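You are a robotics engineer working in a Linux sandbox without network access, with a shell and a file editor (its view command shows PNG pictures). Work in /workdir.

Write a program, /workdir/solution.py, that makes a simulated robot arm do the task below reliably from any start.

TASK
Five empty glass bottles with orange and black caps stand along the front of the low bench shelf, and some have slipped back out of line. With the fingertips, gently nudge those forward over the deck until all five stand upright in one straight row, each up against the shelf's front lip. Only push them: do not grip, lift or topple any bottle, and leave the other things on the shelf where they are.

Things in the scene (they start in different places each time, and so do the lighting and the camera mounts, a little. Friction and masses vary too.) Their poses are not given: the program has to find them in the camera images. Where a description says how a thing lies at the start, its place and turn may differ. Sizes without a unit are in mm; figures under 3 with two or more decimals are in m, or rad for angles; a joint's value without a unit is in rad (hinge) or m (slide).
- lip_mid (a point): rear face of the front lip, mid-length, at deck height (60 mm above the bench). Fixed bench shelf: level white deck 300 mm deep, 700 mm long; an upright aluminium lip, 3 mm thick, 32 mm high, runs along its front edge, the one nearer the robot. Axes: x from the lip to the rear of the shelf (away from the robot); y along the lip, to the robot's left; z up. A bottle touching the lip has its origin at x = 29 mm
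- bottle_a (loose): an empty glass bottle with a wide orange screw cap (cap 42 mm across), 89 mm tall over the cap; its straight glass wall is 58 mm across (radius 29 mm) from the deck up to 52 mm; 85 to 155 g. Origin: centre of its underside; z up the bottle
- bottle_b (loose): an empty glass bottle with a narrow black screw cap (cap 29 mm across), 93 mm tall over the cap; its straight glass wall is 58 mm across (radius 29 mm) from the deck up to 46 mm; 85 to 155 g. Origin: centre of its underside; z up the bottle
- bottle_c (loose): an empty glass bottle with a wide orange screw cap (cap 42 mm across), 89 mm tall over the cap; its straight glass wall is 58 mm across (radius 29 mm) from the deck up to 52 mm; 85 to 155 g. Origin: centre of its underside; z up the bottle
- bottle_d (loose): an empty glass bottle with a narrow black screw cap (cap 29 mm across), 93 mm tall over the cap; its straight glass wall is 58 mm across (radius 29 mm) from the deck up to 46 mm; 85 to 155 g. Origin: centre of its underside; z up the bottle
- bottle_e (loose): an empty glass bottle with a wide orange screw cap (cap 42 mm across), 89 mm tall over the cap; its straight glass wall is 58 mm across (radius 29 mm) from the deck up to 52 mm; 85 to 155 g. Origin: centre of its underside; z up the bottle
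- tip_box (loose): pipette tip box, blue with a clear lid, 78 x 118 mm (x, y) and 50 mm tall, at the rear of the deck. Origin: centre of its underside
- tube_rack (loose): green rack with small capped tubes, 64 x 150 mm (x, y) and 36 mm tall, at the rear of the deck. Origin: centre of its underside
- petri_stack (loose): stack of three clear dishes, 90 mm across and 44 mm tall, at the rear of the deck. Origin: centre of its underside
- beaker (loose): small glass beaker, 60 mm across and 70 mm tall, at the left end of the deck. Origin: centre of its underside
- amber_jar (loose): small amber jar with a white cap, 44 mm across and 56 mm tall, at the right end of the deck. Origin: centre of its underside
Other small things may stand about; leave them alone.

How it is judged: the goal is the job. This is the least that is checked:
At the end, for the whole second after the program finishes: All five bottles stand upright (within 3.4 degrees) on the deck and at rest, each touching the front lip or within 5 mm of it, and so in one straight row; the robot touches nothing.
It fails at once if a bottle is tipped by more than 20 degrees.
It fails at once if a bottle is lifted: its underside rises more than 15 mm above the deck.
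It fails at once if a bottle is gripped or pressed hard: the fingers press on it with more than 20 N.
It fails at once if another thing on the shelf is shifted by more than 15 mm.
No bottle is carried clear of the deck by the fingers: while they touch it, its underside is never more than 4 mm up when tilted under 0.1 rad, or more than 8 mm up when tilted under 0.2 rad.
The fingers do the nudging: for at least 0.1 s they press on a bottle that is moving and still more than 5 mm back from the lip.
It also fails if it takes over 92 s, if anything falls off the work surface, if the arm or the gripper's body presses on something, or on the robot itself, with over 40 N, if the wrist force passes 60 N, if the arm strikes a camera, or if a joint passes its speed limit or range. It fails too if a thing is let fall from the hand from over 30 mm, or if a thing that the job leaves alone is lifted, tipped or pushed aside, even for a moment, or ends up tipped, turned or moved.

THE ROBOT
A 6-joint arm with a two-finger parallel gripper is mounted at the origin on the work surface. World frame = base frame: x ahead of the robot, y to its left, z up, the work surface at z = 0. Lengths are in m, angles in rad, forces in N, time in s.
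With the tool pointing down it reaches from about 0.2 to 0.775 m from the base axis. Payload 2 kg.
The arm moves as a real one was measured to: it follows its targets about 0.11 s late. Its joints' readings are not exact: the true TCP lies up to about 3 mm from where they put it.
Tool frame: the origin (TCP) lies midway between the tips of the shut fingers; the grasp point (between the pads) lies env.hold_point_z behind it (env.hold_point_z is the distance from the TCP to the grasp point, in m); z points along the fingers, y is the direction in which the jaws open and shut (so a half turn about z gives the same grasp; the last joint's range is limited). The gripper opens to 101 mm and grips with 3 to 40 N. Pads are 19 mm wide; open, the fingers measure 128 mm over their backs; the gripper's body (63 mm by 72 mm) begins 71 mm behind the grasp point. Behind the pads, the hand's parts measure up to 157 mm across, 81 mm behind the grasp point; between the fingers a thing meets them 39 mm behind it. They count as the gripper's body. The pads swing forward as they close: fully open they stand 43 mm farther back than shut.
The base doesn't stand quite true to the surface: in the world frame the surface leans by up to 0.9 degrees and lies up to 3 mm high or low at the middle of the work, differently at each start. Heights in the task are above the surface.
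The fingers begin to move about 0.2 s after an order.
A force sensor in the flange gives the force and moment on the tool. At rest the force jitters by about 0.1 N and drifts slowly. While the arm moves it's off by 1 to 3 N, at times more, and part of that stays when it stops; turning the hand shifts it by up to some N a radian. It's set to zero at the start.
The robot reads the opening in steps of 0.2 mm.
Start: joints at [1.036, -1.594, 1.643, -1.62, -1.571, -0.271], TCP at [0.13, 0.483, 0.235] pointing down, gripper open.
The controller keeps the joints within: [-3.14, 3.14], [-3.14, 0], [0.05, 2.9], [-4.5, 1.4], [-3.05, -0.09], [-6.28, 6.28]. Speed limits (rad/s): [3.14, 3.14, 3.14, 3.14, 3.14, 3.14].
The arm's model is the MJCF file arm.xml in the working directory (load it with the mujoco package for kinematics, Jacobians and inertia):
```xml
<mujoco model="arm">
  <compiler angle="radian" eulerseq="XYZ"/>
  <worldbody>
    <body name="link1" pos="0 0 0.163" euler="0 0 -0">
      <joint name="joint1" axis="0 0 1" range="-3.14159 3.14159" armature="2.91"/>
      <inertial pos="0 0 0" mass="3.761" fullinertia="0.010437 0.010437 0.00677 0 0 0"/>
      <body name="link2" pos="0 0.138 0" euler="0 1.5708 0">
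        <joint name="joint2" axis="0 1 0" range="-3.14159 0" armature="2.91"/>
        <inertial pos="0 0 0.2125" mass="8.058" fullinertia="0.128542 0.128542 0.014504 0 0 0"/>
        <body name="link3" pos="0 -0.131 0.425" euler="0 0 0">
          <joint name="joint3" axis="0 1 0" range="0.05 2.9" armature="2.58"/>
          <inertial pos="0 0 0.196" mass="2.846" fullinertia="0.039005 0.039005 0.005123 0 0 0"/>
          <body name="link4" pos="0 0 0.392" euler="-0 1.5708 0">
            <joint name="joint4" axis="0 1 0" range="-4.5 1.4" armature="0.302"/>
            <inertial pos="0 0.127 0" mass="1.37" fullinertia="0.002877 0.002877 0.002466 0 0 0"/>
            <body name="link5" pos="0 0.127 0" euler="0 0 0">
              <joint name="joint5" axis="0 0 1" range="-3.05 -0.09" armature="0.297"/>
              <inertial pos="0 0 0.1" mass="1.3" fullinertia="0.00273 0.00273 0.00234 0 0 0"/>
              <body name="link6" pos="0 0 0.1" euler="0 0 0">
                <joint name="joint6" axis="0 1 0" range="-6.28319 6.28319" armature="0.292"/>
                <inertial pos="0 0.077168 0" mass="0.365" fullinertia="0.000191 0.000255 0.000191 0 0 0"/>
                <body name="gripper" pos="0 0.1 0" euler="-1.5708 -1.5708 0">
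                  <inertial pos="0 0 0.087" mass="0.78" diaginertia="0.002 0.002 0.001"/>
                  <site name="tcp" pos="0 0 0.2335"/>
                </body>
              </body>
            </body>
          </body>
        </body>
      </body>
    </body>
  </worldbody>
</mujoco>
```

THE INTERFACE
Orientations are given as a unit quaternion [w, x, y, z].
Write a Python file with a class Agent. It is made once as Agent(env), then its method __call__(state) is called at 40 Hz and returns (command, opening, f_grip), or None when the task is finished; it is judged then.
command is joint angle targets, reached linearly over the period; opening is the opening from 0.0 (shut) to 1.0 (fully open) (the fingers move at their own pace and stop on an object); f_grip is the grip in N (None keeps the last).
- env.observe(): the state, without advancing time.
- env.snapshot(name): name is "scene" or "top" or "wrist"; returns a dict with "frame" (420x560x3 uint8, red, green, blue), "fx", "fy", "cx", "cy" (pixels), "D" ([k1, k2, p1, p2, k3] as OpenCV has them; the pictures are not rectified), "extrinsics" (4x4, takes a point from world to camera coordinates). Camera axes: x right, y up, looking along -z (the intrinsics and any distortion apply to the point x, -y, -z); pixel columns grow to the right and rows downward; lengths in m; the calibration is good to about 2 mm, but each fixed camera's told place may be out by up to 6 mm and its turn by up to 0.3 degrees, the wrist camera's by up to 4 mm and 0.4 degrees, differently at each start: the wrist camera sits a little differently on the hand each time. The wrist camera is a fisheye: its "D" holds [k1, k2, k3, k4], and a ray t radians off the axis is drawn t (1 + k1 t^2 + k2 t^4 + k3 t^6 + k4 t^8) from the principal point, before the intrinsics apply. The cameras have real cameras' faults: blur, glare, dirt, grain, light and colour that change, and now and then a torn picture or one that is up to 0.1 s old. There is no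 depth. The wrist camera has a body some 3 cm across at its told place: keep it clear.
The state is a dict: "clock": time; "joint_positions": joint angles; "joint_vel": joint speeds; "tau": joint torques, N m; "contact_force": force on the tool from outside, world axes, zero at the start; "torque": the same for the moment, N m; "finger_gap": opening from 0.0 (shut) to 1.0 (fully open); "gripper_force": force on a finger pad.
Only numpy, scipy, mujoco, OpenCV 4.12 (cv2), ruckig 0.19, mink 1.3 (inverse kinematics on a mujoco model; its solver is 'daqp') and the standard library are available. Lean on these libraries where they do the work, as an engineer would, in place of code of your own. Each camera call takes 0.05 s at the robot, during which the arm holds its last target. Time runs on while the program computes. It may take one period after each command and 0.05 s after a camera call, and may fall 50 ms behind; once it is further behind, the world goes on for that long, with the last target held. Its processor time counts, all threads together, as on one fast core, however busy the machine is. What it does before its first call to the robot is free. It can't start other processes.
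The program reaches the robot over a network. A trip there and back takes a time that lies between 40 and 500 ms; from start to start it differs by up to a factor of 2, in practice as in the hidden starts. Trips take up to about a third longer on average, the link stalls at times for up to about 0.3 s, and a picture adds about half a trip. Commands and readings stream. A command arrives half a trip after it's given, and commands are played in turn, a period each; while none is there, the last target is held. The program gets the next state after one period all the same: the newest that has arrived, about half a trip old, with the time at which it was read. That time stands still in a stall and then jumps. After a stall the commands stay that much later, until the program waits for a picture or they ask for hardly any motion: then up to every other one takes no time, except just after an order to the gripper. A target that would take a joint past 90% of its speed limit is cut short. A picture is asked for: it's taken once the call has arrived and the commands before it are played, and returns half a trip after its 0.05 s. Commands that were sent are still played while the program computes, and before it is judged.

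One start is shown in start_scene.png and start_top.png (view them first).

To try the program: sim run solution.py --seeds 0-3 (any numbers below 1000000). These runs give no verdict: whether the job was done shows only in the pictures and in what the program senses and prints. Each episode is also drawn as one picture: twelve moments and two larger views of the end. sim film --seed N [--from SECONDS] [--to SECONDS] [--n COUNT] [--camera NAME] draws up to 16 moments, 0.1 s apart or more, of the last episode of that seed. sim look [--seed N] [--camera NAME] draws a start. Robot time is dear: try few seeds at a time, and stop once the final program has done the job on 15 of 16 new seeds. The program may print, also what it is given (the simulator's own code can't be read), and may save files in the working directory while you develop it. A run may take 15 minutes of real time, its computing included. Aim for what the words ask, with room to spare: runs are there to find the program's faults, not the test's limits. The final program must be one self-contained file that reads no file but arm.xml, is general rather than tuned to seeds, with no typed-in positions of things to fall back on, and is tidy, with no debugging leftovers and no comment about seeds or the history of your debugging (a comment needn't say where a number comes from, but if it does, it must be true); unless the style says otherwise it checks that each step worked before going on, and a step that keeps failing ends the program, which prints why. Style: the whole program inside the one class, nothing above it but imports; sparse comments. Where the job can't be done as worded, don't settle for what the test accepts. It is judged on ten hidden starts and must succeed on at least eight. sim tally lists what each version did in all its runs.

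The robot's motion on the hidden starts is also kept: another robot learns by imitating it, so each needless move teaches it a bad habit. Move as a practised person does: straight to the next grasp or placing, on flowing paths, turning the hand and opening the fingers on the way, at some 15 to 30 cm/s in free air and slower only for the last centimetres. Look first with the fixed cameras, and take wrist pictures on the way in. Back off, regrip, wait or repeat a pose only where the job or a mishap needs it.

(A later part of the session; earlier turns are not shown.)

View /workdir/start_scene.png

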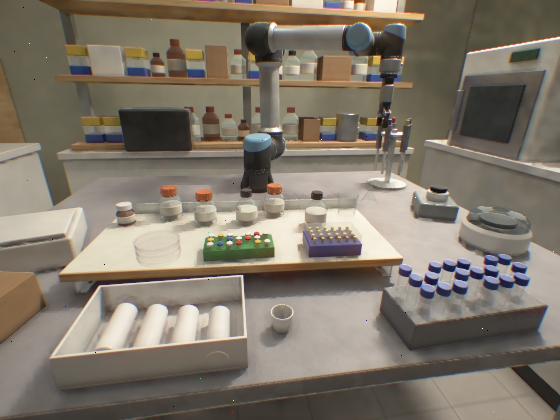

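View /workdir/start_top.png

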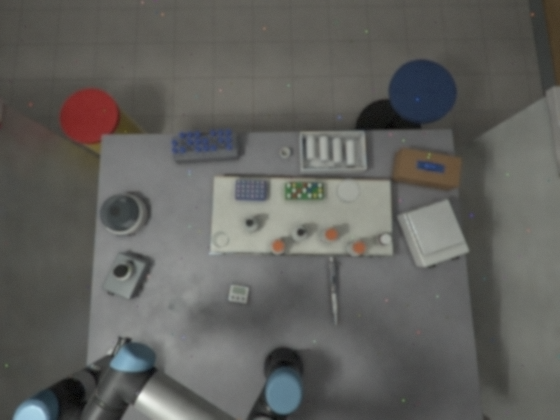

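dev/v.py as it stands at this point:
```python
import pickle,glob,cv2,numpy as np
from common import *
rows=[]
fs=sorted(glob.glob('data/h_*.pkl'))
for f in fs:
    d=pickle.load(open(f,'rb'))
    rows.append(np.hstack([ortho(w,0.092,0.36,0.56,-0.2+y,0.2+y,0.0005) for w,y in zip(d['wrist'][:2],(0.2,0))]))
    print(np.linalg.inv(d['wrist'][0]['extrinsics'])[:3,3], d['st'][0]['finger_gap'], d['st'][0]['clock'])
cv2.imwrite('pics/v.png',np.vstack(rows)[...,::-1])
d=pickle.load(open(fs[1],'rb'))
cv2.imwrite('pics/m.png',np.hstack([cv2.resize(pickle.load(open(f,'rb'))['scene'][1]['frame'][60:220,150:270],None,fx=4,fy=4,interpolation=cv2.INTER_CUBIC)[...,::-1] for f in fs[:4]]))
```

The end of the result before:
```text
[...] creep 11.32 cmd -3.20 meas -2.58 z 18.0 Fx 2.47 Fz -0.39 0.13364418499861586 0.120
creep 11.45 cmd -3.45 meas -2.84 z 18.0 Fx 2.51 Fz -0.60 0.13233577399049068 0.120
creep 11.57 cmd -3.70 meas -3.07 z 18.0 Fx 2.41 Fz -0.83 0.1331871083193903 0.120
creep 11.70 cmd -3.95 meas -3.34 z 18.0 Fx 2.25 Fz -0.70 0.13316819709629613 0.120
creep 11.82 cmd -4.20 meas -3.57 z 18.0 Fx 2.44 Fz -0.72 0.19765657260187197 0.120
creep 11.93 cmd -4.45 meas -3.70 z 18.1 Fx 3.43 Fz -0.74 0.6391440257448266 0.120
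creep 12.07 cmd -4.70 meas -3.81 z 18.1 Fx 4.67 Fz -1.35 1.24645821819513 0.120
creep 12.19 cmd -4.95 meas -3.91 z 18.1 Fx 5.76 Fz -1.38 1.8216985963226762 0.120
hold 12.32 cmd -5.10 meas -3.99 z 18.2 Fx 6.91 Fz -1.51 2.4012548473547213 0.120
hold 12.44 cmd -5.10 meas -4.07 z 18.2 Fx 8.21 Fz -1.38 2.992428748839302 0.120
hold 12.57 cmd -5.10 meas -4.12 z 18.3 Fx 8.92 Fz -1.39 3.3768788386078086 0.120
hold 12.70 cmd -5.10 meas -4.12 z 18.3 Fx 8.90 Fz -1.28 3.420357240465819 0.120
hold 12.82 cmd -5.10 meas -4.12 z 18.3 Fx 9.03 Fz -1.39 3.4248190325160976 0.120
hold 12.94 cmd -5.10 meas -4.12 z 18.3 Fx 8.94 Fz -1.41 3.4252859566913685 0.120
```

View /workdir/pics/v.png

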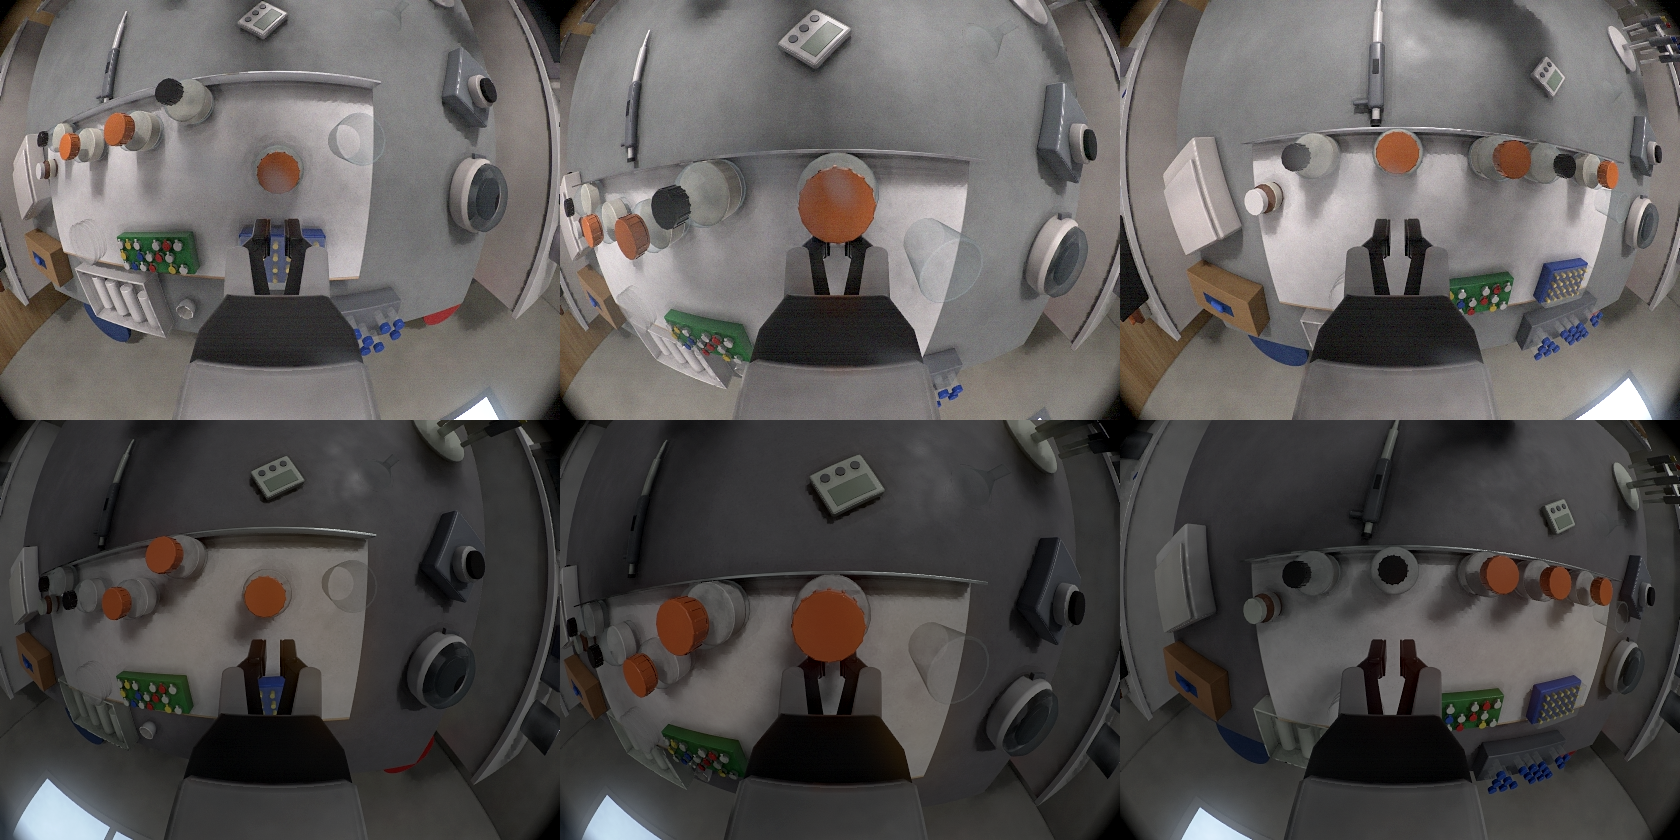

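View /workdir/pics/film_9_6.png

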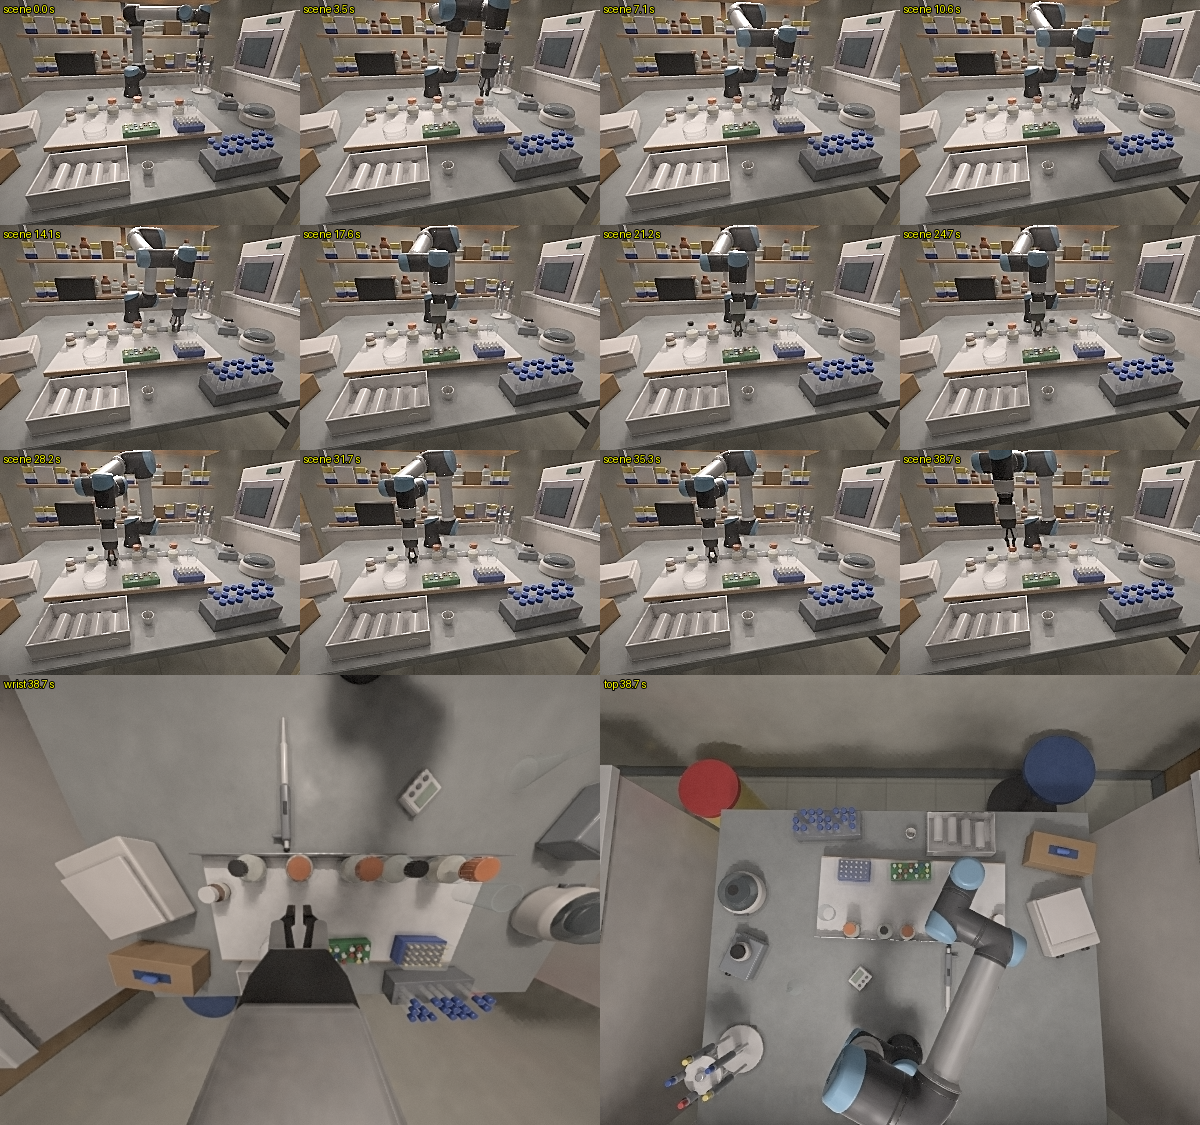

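```bash
cd /workdir; cat > solution.py <<'E'
from types import SimpleNamespace

import cv2
import mink
import mujoco
import numpy as np
from scipy.ndimage import gaussian_filter1d
from scipy.optimize import least_squares
from scipy.spatial.transform import Rotation


class Agent:
    """Nudges the bottles that stand back up against the shelf's front lip.

    Positions are in the shelf frame (x back from the lip, y along it, z above the deck).
    A pose is [x, y, z, heading, lean] of the tool in the world frame.
    """

    DT = 0.025
    TIME_LIMIT = 80.0

    DECK, DEPTH, LENGTH = 0.060, 0.300, 0.700
    LIP_TOP, LIP_THICK = 0.032, 0.003
    RADIUS = 0.029
    # count, radius, height of the top, height of the side
    CAPS = {"orange": (3, 0.021, 0.089, 0.017), "black": (2, 0.0145, 0.093, 0.015)}

    OPENING = 0.12  # a narrow slot between the fingertips keeps the bottle centred
    LEAN = np.radians(10)  # keeps knuckles and palm off the bottle
    REACH = RADIUS + 0.0088  # from a bottle's axis to the TCP that touches it
    CLEARANCE = 0.011
    PUSH_HEIGHT, HOVER_HEIGHT = 0.018, 0.115
    FREE_SPEED, DOWN_SPEED, PUSH_SPEED = 0.24, 0.16, 0.06
    LEAD = 0.0013  # unfelt travel allowed near the lip; caps the force whatever the delay
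    IN_LINE = 0.0035
    NEAR, FAR = 0.15, 0.26  # sideways range of a wrist picture: for aiming, for checking

    class Failure(Exception):
        pass

    def __init__(self, env):
        self.env = env
        self.arm = mink.Configuration(mujoco.MjModel.from_xml_path("arm.xml"))
        self.sensed = mink.Configuration(self.arm.model)
        self.task = mink.FrameTask("tcp", "site", position_cost=1.0, orientation_cost=1.0)
        self.state = env.observe()
        self.arm.update(self.state["joint_positions"])
        tool = self.arm.get_transform_frame_to_world("tcp", "site").as_matrix()
        self.pose = np.r_[tool[:3, 3], np.arctan2(tool[1, 0], tool[0, 0]), 0.0]
        self.origin, self.yaw = np.array([0.0, 0.0, self.DECK]), 0.0
        self.bottles = []
        self.lip_offset = None  # where the lip was felt, relative to where it was seen
        self.delay = None
        self.steps = self._job()

    def __call__(self, state):
        self.state = state
        try:
            return next(self.steps, None)
        except self.Failure as why:
            print("Stopped:", why)
            return None

    # The job

    def _job(self):
        self._look_from_afar()
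        surveys = 0
        while True:
            here = self._shelf(self.pose[:3])[1]
            back = [b for b in self.bottles if self._stands_back(b)]
            unchecked = [b for b in self.bottles if b.seen_from > self.FAR]
            if not back and not unchecked:
                gaps = ", ".join(f"{1000 * (b.x - self.RADIUS):.1f}" for b in self.bottles)
                print(f"All five bottles are at the lip; gaps from left to right: {gaps} mm")
                return
            if self.state["clock"] > self.TIME_LIMIT:
                yield from self._move(self._route(self.RADIUS, here))
                raise self.Failure("out of time")

            if back:
                bottle = min(back, key=lambda b: abs(b.y - here))
                if bottle.seen_from < self.NEAR:
                    yield from self._nudge(bottle)
                    continue
                wanted, x, y = [bottle], bottle.x, bottle.y
            else:
                nearest = min(unchecked, key=lambda b: abs(b.y - here))
                wanted = [b for b in unchecked if abs(b.y - nearest.y) < self.FAR]
                x, y = self.RADIUS + 0.02, (wanted[0].y + wanted[-1].y) / 2
            yield from self._move(self._route(x, y))
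            if not self._look_closely(wanted):
                surveys += 1
                if surveys > 2:
                    raise self.Failure("the wrist camera keeps missing a bottle or the lip")
                yield from self._survey()

    def _stands_back(self, bottle):
        return bottle.x - self.RADIUS > (self.IN_LINE if bottle.seen_from <= self.FAR else 0.018)

    def _nudge(self, bottle):
        bottle.tries += 1
        if bottle.tries > 3:
            yield from self._move(self._route(bottle.x, bottle.y))
            raise self.Failure(f"a bottle with a {bottle.kind} cap will not stay at the lip")
        y, seated = bottle.y, self.RADIUS + self.REACH
        start = bottle.x + self.REACH + self.CLEARANCE
        slow = seated + (0.005 if self.lip_offset is None else self.lip_offset + 0.0025)
        legs = self._route(bottle.x, y) + [
            (self._at(start, y, self.PUSH_HEIGHT), self.DOWN_SPEED),
            (self._at(slow, y, self.PUSH_HEIGHT), self.PUSH_SPEED),
        ]
        resisted = yield from self._stroke(legs)
        if not resisted:
            resisted = yield from self._creep(slow, seated - 0.015, y)

        tip = self._tip()
        if resisted and tip[0] < seated + 0.008 and tip[2] < self.LIP_TOP:
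            self.lip_offset = tip[0] - seated
            bottle.x = self.RADIUS
        else:
            print("The push was blocked" if resisted else "The lip was not felt", "- looking again")
            bottle.x = np.clip(tip[0] - self.REACH, self.RADIUS, bottle.x)
        bottle.seen_from = np.inf

    def _stroke(self, legs):
        """Goes down behind the bottle and slides it along; True if something resists."""
        free = None
        for pose in self._path(legs):
            yield self._command(pose)
            force = self.state["contact_force"]
            if self._tip()[2] > self.HOVER_HEIGHT - 0.01:
                free = force
            elif free is not None and (np.linalg.norm(force - free) > 10 or self.state["gripper_force"] > 3):
                return True
        return False

    def _creep(self, x, end, y):
        """Closes the last millimetres; True once the bottle is felt to meet the lip."""
        backwards = self._world(1, 0, 0) - self.origin
        start, forces = x, []
        for _ in range(round(15 / self.DT)):
            tip = self._tip()[0]
            forces.append(self.state["contact_force"] @ backwards)
            rise = np.median(forces[-3:]) - np.median(forces[-40:])
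            if self.state["gripper_force"] > 0.8 or rise > 3.5:
                return True
            if tip < end:
                break
            x = min(x, max(x - self.LEAD / self.delay * self.DT, min(tip, start) - self.LEAD))
            yield self._command(self._at(x, y, self.PUSH_HEIGHT))
        return False

    def _survey(self):
        """Finds all the bottles afresh, from behind the row."""
        yield from self._move([(self._at(0.2, 0.0, self.HOVER_HEIGHT + 0.03), self.FREE_SPEED)])
        wrist = self.env.snapshot("wrist")
        self._find_bottles(wrist, self.env.snapshot("scene"))
        self._measure(wrist)

    # Motion

    def _at(self, x, y, z):
        # The heading puts the wrist camera over the bottle and the lip.
        return np.r_[self._world(x, y, z), np.pi + self.yaw, self.LEAN]

    def _tip(self):
        self.sensed.update(self.state["joint_positions"])
        return self._shelf(self.sensed.get_transform_frame_to_world("tcp", "site").translation())

    def _route(self, x, y):
        """Legs to the point above and behind a bottle at (x, y), easing off the last one first."""
        x += self.REACH + self.CLEARANCE
        x0, y0, z0 = self._shelf(self.pose[:3])
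        legs = []
        if z0 < self.HOVER_HEIGHT - 0.01:
            x0 += 0.012
            share = max(0.0, 1 - 0.075 / max(abs(y - y0), 1e-6))
            crest = self._at(x0 + share * (x - x0), y0 + share * (y - y0), self.HOVER_HEIGHT)
            legs = [(self._at(x0, y0, z0), self.PUSH_SPEED), (crest, self.FREE_SPEED)]
        return legs + [(self._at(x, y, self.HOVER_HEIGHT), self.FREE_SPEED)]

    def _path(self, legs):
        """One pose per period along (pose, speed) legs, with the corners and ends eased."""
        poses = np.array([self.pose] + [pose for pose, _ in legs])
        lengths = np.linalg.norm(np.diff(poses[:, :3], axis=0), axis=1)
        times = np.r_[0, np.cumsum(lengths / [speed for _, speed in legs] + 1e-6)]
        ease = 0.1
        t = np.arange(-2.5 * ease, times[-1] + 2.5 * ease + self.DT, self.DT)
        path = np.column_stack([np.interp(t, times, column) for column in poses.T])
        return gaussian_filter1d(path, ease / self.DT, axis=0, mode="nearest", truncate=2.5)

    def _move(self, legs):
        for pose in self._path(legs):
            yield self._command(pose)
        for _ in range(round(0.15 / self.DT)):  # the arm lags, and a picture may be stale
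            yield self._command(self.pose)

    def _command(self, pose):
        self.pose = pose
        turn = Rotation.from_euler("ZYX", [pose[3], -pose[4], np.pi]).as_matrix()
        self.task.set_target(mink.SE3.from_rotation_and_translation(mink.SO3.from_matrix(turn), pose[:3]))
        for _ in range(2):
            self.arm.integrate_inplace(mink.solve_ik(self.arm, [self.task], 1.0, "daqp", 1e-9), 1.0)
        if np.linalg.norm(self.task.compute_error(self.arm)) > 0.002:
            raise self.Failure("a pose is out of reach")
        return self.arm.q.copy(), self.OPENING, 20.0

    # Perception

    def _world(self, x, y, z):
        c, s = np.cos(self.yaw), np.sin(self.yaw)
        return np.stack(np.broadcast_arrays(c * x - s * y, s * x + c * y, z), -1) + self.origin

    def _shelf(self, point):
        c, s = np.cos(self.yaw), np.sin(self.yaw)
        x, y, z = point - self.origin
        return np.array([c * x + s * y, c * y - s * x, z])

    def _eye(self, pic):
        return self._shelf(np.linalg.inv(pic["extrinsics"])[:3, 3])

    def _sample(self, pic, x, y, z):
        """The picture's colours at a 2-D array of shelf points."""
        points = self._world(x, y, z)
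        E, D = pic["extrinsics"], np.asarray(pic["D"], float)
        K = np.array([[pic["fx"], 0, pic["cx"]], [0, pic["fy"], pic["cy"]], [0, 0, 1]])
        rays = ((points.reshape(-1, 3) @ E[:3, :3].T + E[:3, 3]) * [1, -1, -1])[:, None]
        if len(D) == 4:
            uv = cv2.fisheye.distortPoints(rays[..., :2] / np.maximum(rays[..., 2:], 1e-3), K, D)
        else:
            uv = cv2.projectPoints(rays, np.zeros(3), np.zeros(3), K, D)[0]
        uv = uv.reshape(*points.shape[:2], 2).astype(np.float32)
        return cv2.remap(pic["frame"].astype(np.float32), uv, None, cv2.INTER_LINEAR, borderMode=cv2.BORDER_REPLICATE)

    @staticmethod
    def _tone(rgb, kind):
        """How much like this kind of cap each colour is."""
        if kind == "orange":
            return 2 * (rgb[..., 0] - rgb[..., 1:].mean(-1)) / (rgb.sum(-1) + 30)
        return -np.log(rgb.max(-1) + 15)

    def _look_from_afar(self):
        for _ in range(4):
            top = self.env.snapshot("top")
            before = self.env.observe()["clock"]
            scene = self.env.snapshot("scene")
            trip = (self.env.observe()["clock"] - before - 0.05) / 1.5
            self.delay = np.clip(trip + 0.17, 0.25, 0.8)
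            if self._find_shelf(top) and self._find_bottles(top, scene):
                return
        raise self.Failure("the fixed cameras do not show the shelf with five bottles on it")

    def _look_closely(self, wanted):
        for _ in range(3):
            measured = self._measure(self.env.snapshot("wrist"))
            if all(bottle in measured for bottle in wanted):
                return True
        return False

    def _find_shelf(self, pic):
        """Matches the deck's bright rectangle in a plan view of the bench."""
        self.origin, self.yaw = np.array([0.0, 0.0, self.DECK]), 0.0
        step = 0.005
        xs, ys = np.arange(0.2, 1.0, step), np.arange(-0.65, 0.65, step)
        plan = np.log(self._sample(pic, xs[:, None], ys, 0.0).mean(-1) + 10)
        h, w = round(self.DEPTH / step), round(self.LENGTH / step)
        matches = []
        for angle in range(-20, 21):
            M = cv2.getRotationMatrix2D((len(ys) / 2, len(xs) / 2), angle, 1)
            turned = cv2.warpAffine(plan, M, plan.shape[::-1], flags=cv2.INTER_LINEAR | cv2.WARP_INVERSE_MAP,
                                    borderMode=cv2.BORDER_REPLICATE)
            gx = cv2.blur(np.tanh(cv2.Sobel(turned, -1, 0, 1) / 0.6), (w, 1))
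            gy = cv2.blur(np.tanh(cv2.Sobel(turned, -1, 1, 0) / 0.6), (1, h))
            score = (gx[:-h] - gx[h:])[:, w // 2:-w // 2] + (gy[:, :-w] - gy[:, w:])[h // 2:-h // 2]
            _, best, _, (j, i) = cv2.minMaxLoc(score)
            matches.append((best, angle, *(M @ [j + w / 2, i, 1])))
        best, angle, j, i = max(matches)
        self.origin = np.array([xs[0] + i * step, ys[0] + j * step, self.DECK])
        self.yaw = np.radians(angle)
        return best > 1.6

    def _cap_map(self, pic, kind, xs, ys):
        """Contrast of a cap-sized disc with its surroundings, at each place on the deck."""
        _, radius, top, side = self.CAPS[kind]
        tone = self._tone(self._sample(pic, xs[:, None], ys, top - side / 4), kind)
        step = (xs[1] - xs[0]) / radius
        n = int(1.7 / step) + 1
        u, v = np.mgrid[-n:n + 1, -n:n + 1] * step
        r = np.hypot(u, v)
        ring = (r > 1.15) & (r < 1.7)
        masks = [r < 0.8] + [ring & quarter for quarter in (u > abs(v), -u > abs(v), v > abs(u), -v > abs(u))]
        disc, *around = (cv2.filter2D(tone, -1, mask / mask.sum()) for mask in masks)
        return disc - np.sort(around, axis=0)[2]

    def _find_bottles(self, above, scene):
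        xs, ys = np.arange(-0.02, 0.22, 0.003), np.arange(-0.36, 0.36, 0.003)
        free = (xs[:, None] > self.RADIUS - 0.018) & (xs[:, None] < 0.17) & (abs(ys) < self.LENGTH / 2 - self.RADIUS)
        self.bottles, weakest = [], np.inf
        for kind, (count, *_) in self.CAPS.items():
            support = cv2.dilate(self._cap_map(scene, kind, xs, ys), np.ones((11, 7)))
            score = self._cap_map(above, kind, xs, ys) + 0.5 * np.clip(support, 0, 0.5)
            for _ in range(count):
                i, j = np.unravel_index(np.where(free, score, -np.inf).argmax(), score.shape)
                self.bottles.append(SimpleNamespace(kind=kind, x=xs[i], y=ys[j], seen_from=np.inf, tries=0))
                weakest = min(weakest, score[i, j])
                free &= abs(ys - ys[j]) > 1.7 * self.RADIUS
        self.bottles.sort(key=lambda b: -b.y)
        return weakest > 0.1

    def _measure(self, pic):
        """Refines the lip and the nearby bottles in a wrist picture; returns the bottles it shows."""
        eye = self._eye(pic)
        caps = [(b, self._fit_cap(pic, b)) for b in self.bottles if abs(b.y - eye[1]) < self.FAR]
        caps = [(b, centre) for b, centre in caps if centre is not None]
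        lip = self._fit_lip(pic, [centre for _, centre in caps])
        if lip is None:
            return []
        offset, slope = lip
        self.origin, self.yaw = self._world(offset, 0.0, 0.0), self.yaw - np.arctan(slope)
        for bottle, (x, y) in caps:
            away = abs(bottle.y - eye[1])
            if away <= bottle.seen_from:
                bottle.x, bottle.y, bottle.seen_from = x - offset - slope * y, y + slope * x, away
        return [bottle for bottle, _ in caps]

    def _fit_cap(self, pic, bottle):
        """Fits the cap's outline, as it shows in the plane of its top; returns its centre or None."""
        _, radius, top, side = self.CAPS[bottle.kind]
        eye = self._eye(pic)
        shrink = (eye[2] - top) / (eye[2] - top + side)
        angles = np.linspace(0, 2 * np.pi, 90, endpoint=False)
        normals = np.c_[np.cos(angles), np.sin(angles)]

        def outline(circle):
            upper = circle[:2] + circle[2] * normals
            lower = eye[:2] + shrink * (upper - eye[:2])
            return np.where(((upper - lower) * normals).sum(1, keepdims=True) > 0, upper, lower)

        step, n = 0.001, 28
        span = np.arange(-90, 91) * step
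        tone = self._tone(self._sample(pic, bottle.x + span[:, None], bottle.y + span, top), bottle.kind)
        slope = np.stack(np.gradient(cv2.GaussianBlur(tone, (0, 0), 1.2)), -1)
        circle = np.array([bottle.x, bottle.y, radius])
        cells = np.round((outline(circle) - circle[:2] - span[0]) / step).astype(int)
        votes = np.mean([np.tanh(-slope[i - n:i + n + 1, j - n:j + n + 1] @ normal / 0.06)
                         for (i, j), normal in zip(cells, normals)], axis=0)
        circle[:2] += (np.array(np.unravel_index(votes.argmax(), votes.shape)) - n) * step

        for reach in (0.004, 0.003):
            d = np.linspace(-reach, reach, 41)
            points = outline(circle)[:, None] + d[:, None] * normals[:, None]
            tone = self._tone(self._sample(pic, points[..., 0], points[..., 1], top), bottle.kind)
            tone = cv2.GaussianBlur(tone, (0, 0), sigmaX=0.0006 / (d[1] - d[0]), sigmaY=0.3)
            edge = points[np.arange(len(points)), np.gradient(tone, axis=1).argmin(1)]
            fit = least_squares(lambda c: ((outline(c) - edge) * normals).sum(1), circle,
                                loss="cauchy", f_scale=0.0005, x_scale=0.001)
            circle = fit.x
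        good = votes.max() > 0.45 and np.mean(abs(fit.fun) < 0.001) > 0.5 and abs(circle[2] - radius) < 0.002
        return circle[:2] if good else None

    def _fit_lip(self, pic, centres):
        """Finds the lip's bright top edge; returns its rear face as x = offset + slope * y, or None."""
        dx, dy = 0.00025, 0.003
        y, end = self._eye(pic)[1], self.LENGTH / 2 - 0.02
        xs, ys = np.arange(-0.035, 0.035, dx), np.arange(max(y - 0.25, -end), min(y + 0.25, end), dy)
        tone = np.log(self._sample(pic, xs[:, None], ys, self.LIP_TOP).mean(-1) + 10)
        tone = cv2.GaussianBlur(tone, (0, 0), sigmaX=1, sigmaY=2)
        n = round(0.8 * self.LIP_THICK / dx)
        front, rear = tone - np.roll(tone, n, 0), tone - np.roll(tone, -n, 0)
        ridge = np.tanh(front / 0.15) + np.tanh(rear / 0.15) + np.tanh(np.minimum(front, rear) / 0.1)

        slopes = np.arange(-0.035, 0.035, 0.0005)
        shears = [np.array([[1, 0, 0], [k * dy / dx, 1, k * (ys[0] - ys.mean()) / dx]]) for k in slopes]
        score = np.array([cv2.warpAffine(ridge, M, ridge.shape[::-1], flags=cv2.INTER_LINEAR | cv2.WARP_INVERSE_MAP)
                          .mean(1) for M in shears])
        offsets = xs + self.LIP_THICK / 2 - slopes[:, None] * ys.mean()
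        score[:, abs(xs) > 0.024] = -np.inf
        for x, y in centres:  # the lip cannot run through a bottle
            score[offsets + slopes[:, None] * y > x - self.RADIUS + 0.003] = -np.inf
        k, i = np.unravel_index(score.argmax(), score.shape)
        return (offsets[k, i], slopes[k]) if score[k, i] > 0.6 else None
E
cat > dev/wrap.py <<'E'

import pickle, time
Base = Agent
class Env:
    def __init__(s, env, d): s.e, s.d = env, d
    def observe(s): return s.e.observe()
    def snapshot(s, n):
        p = s.e.snapshot(n); s.d.setdefault(n, []).append(p); return p
class Agent(Base):
    def __init__(s, env):
        s.d = {'log': [], 'frames': []}; s.tag = 'free'
        super().__init__(Env(env, s.d))
    def _measure(s, pic):
        s.d['frames'].append((s.origin.copy(), s.yaw, [dict(vars(b)) for b in s.bottles]))
        o = s.origin.copy(); r = super()._measure(pic)
        print('look t=%.1f shift %.1f' % (s.state['clock'], -s._shelf(o)[0]*1e3), ' '.join('%s%s(%.1f,%.0f)' % (b.kind[0], '*' if b in r else '', (b.x-.029)*1e3, b.y*1e3) for b in s.bottles))
        return r
    def _stroke(s, legs):
        s.tag = 'stroke'; r = yield from super()._stroke(legs); s.t0 = s.state['clock']; return r
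    def _creep(s, *a):
        s.tag = 'creep'; r = yield from super()._creep(*a); s.tag = 'free'
        print('  creep %.1fs felt=%s offset %.1f pad %.2f' % (s.state['clock']-s.t0, r, (s._tip()[0]-s.RADIUS-s.REACH)*1e3, s.state['gripper_force']))
        return r
    def __call__(s, st):
        r = super().__call__(st)
        s.d['log'].append((s.tag, s.pose, st, s._tip()))
        if r is None:
            print('delay %.2f max pad %.1f' % (s.delay, max(l[2]['gripper_force'] for l in s.d['log'])))
            s.d.update(origin=s.origin, yaw=s.yaw)
            f = 'data/r_%d.pkl' % int(time.time()*1000); print(f)
            pickle.dump(s.d, open('/workdir/'+f, 'wb'))
        return r
E
cat > dev/v.py <<'E'
import pickle,glob,cv2,numpy as np,sys
sys.path.insert(0,'.')
from solution import Agent
ims=[]
for f in sorted(glob.glob('data/[hk]_*.pkl')):
    d=pickle.load(open(f,'rb')); a=Agent.__new__(Agent); a._find_shelf(d['top'][0]); a._find_bottles(d['top'][0],d['scene'][0])
    w=d['wrist'][0]; a._measure(w); print([(round((b.x-.029)*1e3,1),round(b.y*1e3)) for b in a.bottles])
    xs,ys=np.arange(0,.3,.001),np.arange(0.1,.38,.001)
    col=[]
    for z in (.05,.07):
        im=np.clip(a._sample(w,xs[:,None],ys,z),0,255).astype(np.uint8); im=cv2.normalize(im,None,0,255,cv2.NORM_MINMAX); im[200]=(255,0,0); im[:,180]=(255,0,0); col.append(im)
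    ims.append(np.vstack(col))
cv2.imwrite('pics/v.png',np.hstack(ims)[...,::-1])
E
python dev/v.py; cat solution.py dev/wrap.py > dev/try.py; sim run dev/try.py --seeds 2-5
```

View /workdir/pics/v.png

```text
[(np.float64(37.7), 226), (np.float64(-0.5), 115), (np.float64(70.8), 3), (np.float64(71.4), -90), (np.float64(-7.0), -213)]
[(np.float64(77.1), 218), (np.float64(1.2), 100), (np.float64(31.8), 8), (np.float64(53.0), -102), (np.float64(2.0), -204)]
[(np.float64(87.5), 211), (np.float64(0.6), 108), (np.float64(43.5), -5), (np.float64(47.8), -97), (np.float64(-4.0), -216)]
[(np.float64(98.6), 219), (np.float64(2.7), 98), (np.float64(34.1), 17), (np.float64(41.0), -111), (np.float64(5.0), -216)]
[(np.float64(37.9), 223), (np.float64(2.2), 117), (np.float64(37.3), -5), (np.float64(64.7), -117), (np.float64(1.5), -203)]
[(np.float64(98.7), 219), (np.float64(2.8), 98), (np.float64(34.3), 17), (np.float64(41.0), -111), (np.float64(5.0), -216)]
[(np.float64(52.0), 192), (np.float64(-0.2), 78), (np.float64(50.3), -5), (np.float64(41.0), -108), (np.float64(-1.0), -219)]
seed 2: ran (24.74 s, 0.1 s of it while the program computed)
  peaks (forces smoothed over 0.04 s; joint_speed as a share of its limit): {'wrist_N': 6.24, 'joint_speed': 0.43}
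  printed:
    look t=3.6 shift 0.7 b*(69.8,210) o*(0.2,105) b*(57.5,4) o(92.0,-105) o(-1.0,-213)
      creep 3.4s felt=True offset -4.6 pad 0.82
    look t=11.7 shift -1.3 b*(-0.2,211) o*(0.3,104) b*(57.9,-1) o*(91.2,-104) o*(-0.1,-207)
      creep 1.5s felt=True offset -5.4 pad 0.93
      creep 1.6s felt=True offset -6.2 pad 0.84
    look t=22.9 shift -0.9 b(-0.2,211) o*(0.3,104) b*(-0.3,-1) o*(-0.5,-102) o*(-0.1,-210)
    All five bottles are at the lip; gaps from left to right: -0.2, 0.3, -0.3, -0.5, -0.1 mm
    delay 0.40 max pad 3.0
    data/r_1799220910423.pkl
seed 3: ran (21.01 s, 0.16 s of it while the program computed)
  peaks (forces smoothed over 0.04 s; joint_speed as a share of its limit): {'wrist_N': 6.04, 'joint_speed': 0.48}
  printed:
    look t=3.3 shift 5.9 o*(34.2,209) o*(-2.0,99) o*(54.3,8) b(50.0,-102) b(-1.0,-195)
      creep 2.4s felt=True offset -3.0 pad 0.86
    look t=9.7 shift -2.6 o*(-1.5,204) o*(-1.6,94) o*(55.5,3) b*(46.1,-97) b*(-1.8,-189)
      creep 1.1s felt=True offset -3.6 pad 0.98
      creep 1.2s felt=True offset -4.8 pad 0.82
    look t=19.3 shift -0.8 o*(-1.5,204) o*(-1.6,94) o*(-2.6,3) b*(-3.0,-96) b*(-2.6,-191)
    All five bottles are at the lip; gaps from left to right: -1.5, -1.6, -2.6, -3.0, -2.6 mm
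    delay 0.33 max pad 3.0
    data/r_1799220906984.pkl
seed 4: ran (21.99 s, 0.17 s of it while the program computed)
  peaks (forces smoothed over 0.04 s; joint_speed as a share of its limit): {'wrist_N': 6.48, 'joint_speed': 0.43}
  printed:
    look t=3.4 shift 7.4 o*(70.7,209) o*(2.2,109) b*(59.7,13) b(95.0,-87) o(11.0,-192)
      creep 2.1s felt=True offset -1.2 pad 0.94
    look t=10.1 shift -1.1 o*(-1.2,205) o*(0.3,107) b*(58.7,10) b*(94.2,-89) o*(3.2,-193)
      creep 1.1s felt=True offset -1.6 pad 0.96
      creep 1.0s felt=True offset -1.9 pad 1.00
    look t=20.2 shift 0.1 o*(-1.2,205) o*(0.3,107) b*(-0.7,10) b*(0.1,-88) o*(2.2,-194)
    All five bottles are at the lip; gaps from left to right: -1.2, 0.3, -0.7, 0.1, 2.2 mm
    delay 0.33 max pad 3.1
    data/r_1799220908839.pkl
seed 5: ran (21.22 s, 0.14 s of it while the program computed)
  peaks (forces smoothed over 0.04 s; joint_speed as a share of its limit): {'wrist_N': 6.41, 'joint_speed': 0.46}
  printed:
    look t=3.4 shift 0.4 o*(34.5,203) o*(0.5,117) o*(57.4,15) b(59.0,-108) b(5.0,-219)
      creep 1.6s felt=True offset 1.0 pad 0.99
    look t=9.1 shift -0.4 o*(0.3,203) o*(0.5,117) o*(58.2,9) b*(54.6,-106) b*(0.1,-211)
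      creep 1.4s felt=True offset 0.3 pad 1.01
      creep 1.6s felt=True offset -0.9 pad 1.02
    look t=19.4 shift -0.4 o*(0.3,203) o*(0.5,117) o*(-0.8,11) b*(-0.6,-103) b*(0.3,-214)
    All five bottles are at the lip; gaps from left to right: 0.3, 0.5, -0.8, -0.6, 0.3 mm
    delay 0.38 max pad 3.1
    data/r_1799220906853.pkl
seed 2 drawn, picture: /workdir/pics/film_13_2.png
seed 3 drawn, picture: /workdir/pics/film_13_3.png
seed 4 drawn, picture: /workdir/pics/film_13_4.png
seed 5 drawn, picture: /workdir/pics/film_13_5.png
4 run
```

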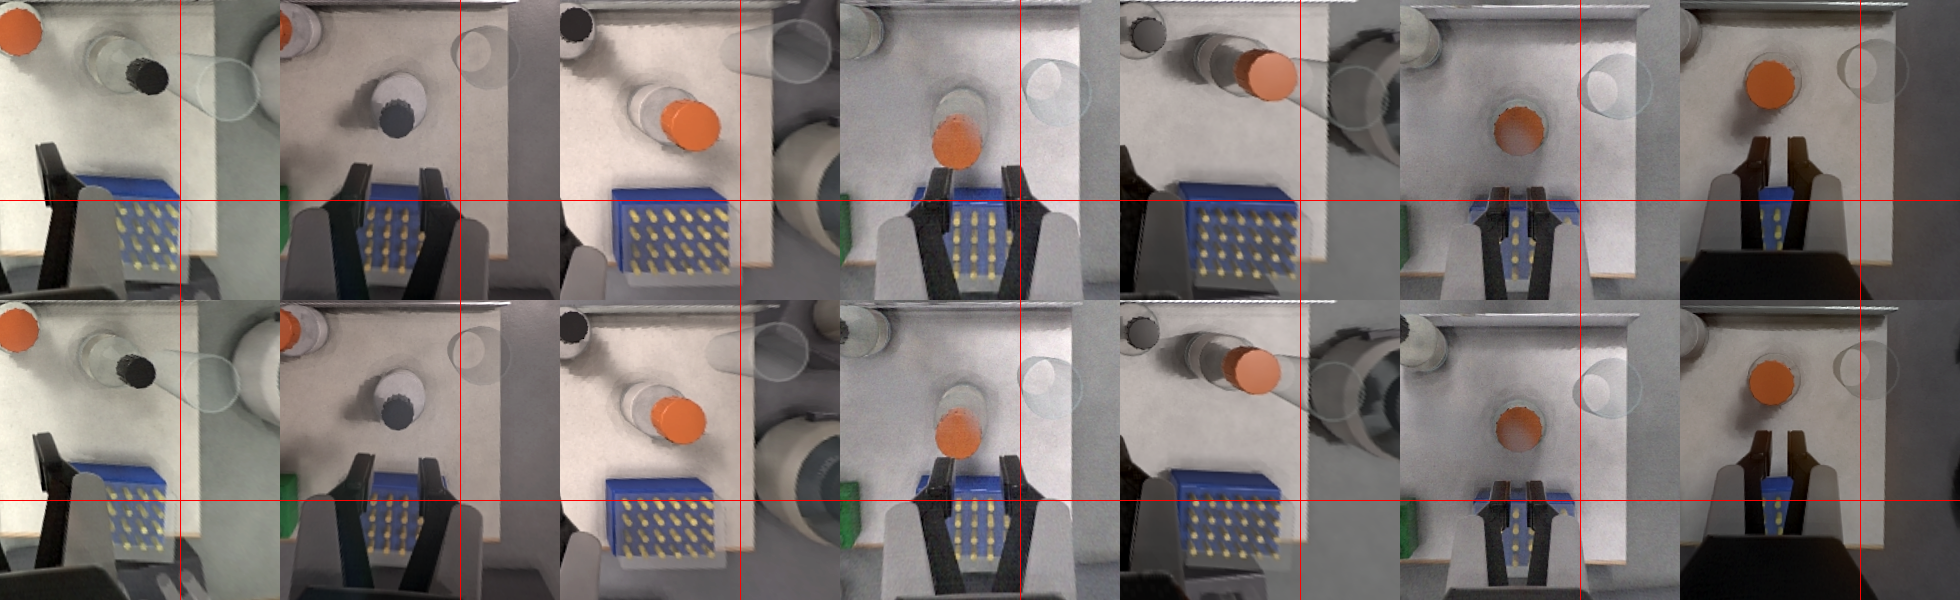

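```bash
cd /workdir; cat > dev/t4.py <<'E'
import pickle,glob,cv2,numpy as np,sys
from types import SimpleNamespace as NS
sys.path.insert(0,'.')
from solution import Agent
rows=[]
for f in sorted(glob.glob('data/r_*.pkl')):
    d=pickle.load(open(f,'rb')); a=Agent.__new__(Agent); print(f)
    L=d['log']; starts=[i for i in range(1,len(L)) if L[i][0]=='stroke' and L[i-1][0]!='stroke']
    for i in starts:
        j=next(k for k in range(i+40,len(L)) if L[k][2]['gripper_force']>0.02 and L[k-1][2]['gripper_force']<=0.02)
        e=next(k for k in range(i,len(L)) if L[k][0]!='stroke'); F=np.array([l[2]['contact_force'] for l in L[i:e]])
        x0=max(l[3][0] for l in L[i:e])
        print('  touch after %.1f..%.1f z %.1f; max pad %.2f; dF %.1f'%((x0-L[j-1][3][0])*1e3,(x0-L[j][3][0])*1e3,L[j][3][2]*1e3,max(l[2]['gripper_force'] for l in L[j:e]),np.linalg.norm(F[j-i-30:]-F[j-i-30],axis=1).max()))
    for w,(o,yaw,B) in zip(d['wrist'],d['frames']):
        a.origin,a.yaw,a.bottles=o,yaw,[NS(**b) for b in B]; a._measure(w); e=a._eye(w)
        xs,ys=np.arange(-.012,.024,.00025),np.arange(-.2,.2,.00025)+e[1]
        im=a._sample(w,xs[:,None],ys,a.LIP_TOP); im=cv2.normalize(im,None,0,255,cv2.NORM_MINMAX).astype(np.uint8); im[48,::8]=(255,0,0); im[36,::8]=(0,255,0); rows.append(im)
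        xs,ys=np.arange(.16,.25,.0005),np.arange(0.12,.28,.002); im=a._sample(w,xs[:,None],ys,0.); blue=(im[...,2]-im[...,0])/im.sum(-1)>0.12
        if blue.sum()>500: print('   box front %.0f'%(1e3*xs[np.argmax(blue.sum(1)>12)]),'eye',np.round(e*1e3))
cv2.imwrite('pics/v.png',np.vstack(rows)[...,::-1])
E
python dev/t4.py
```

View /workdir/pics/v.png

View /workdir/pics/film_13_3.png

```text
data/r_1799220906853.pkl
  touch after 8.8..10.2 z 18.6; max pad 0.52; dF 3.8
  touch after 8.7..10.0 z 18.7; max pad 0.21; dF 3.0
  touch after 7.8..9.1 z 18.9; max pad 0.44; dF 2.6
   box front 218 eye [ 48. 203. 302.]
   box front 218 eye [ 73.  18. 302.]
   box front 218 eye [ 35. -46. 302.]
data/r_1799220906984.pkl
  touch after 9.3..10.7 z 18.5; max pad 0.18; dF 2.7
  touch after 13.3..14.8 z 18.2; max pad 0.23; dF 2.5
  touch after 10.6..12.0 z 18.3; max pad 0.58; dF 3.2
   box front 209 eye [ 47. 209. 302.]
   box front 210 eye [ 71.  11. 302.]
   box front 212 eye [ 35. -44. 302.]
data/r_1799220908839.pkl
  touch after 13.1..14.4 z 18.2; max pad 0.25; dF 2.9
  touch after 13.2..14.6 z 18.2; max pad 0.69; dF 3.3
  touch after 11.5..12.9 z 18.2; max pad 0.49; dF 2.8
   box front 212 eye [ 75.  16. 302.]
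   box front 209 eye [ 35. -37. 302.]
data/r_1799220910423.pkl
  touch after 14.8..16.7 z 18.0; max pad 1.00; dF 3.3
  touch after 17.4..18.9 z 18.0; max pad 0.34; dF 2.6
  touch after 13.3..14.7 z 18.1; max pad 0.34; dF 2.6
/workdir/dev/t4.py:18: RuntimeWarning: invalid value encountered in divide
  xs,ys=np.arange(.16,.25,.0005),np.arange(0.12,.28,.002); im=a._sample(w,xs[:,None],ys,0.); blue=(im[...,2]-im[...,0])/im.sum(-1)>0.12
```

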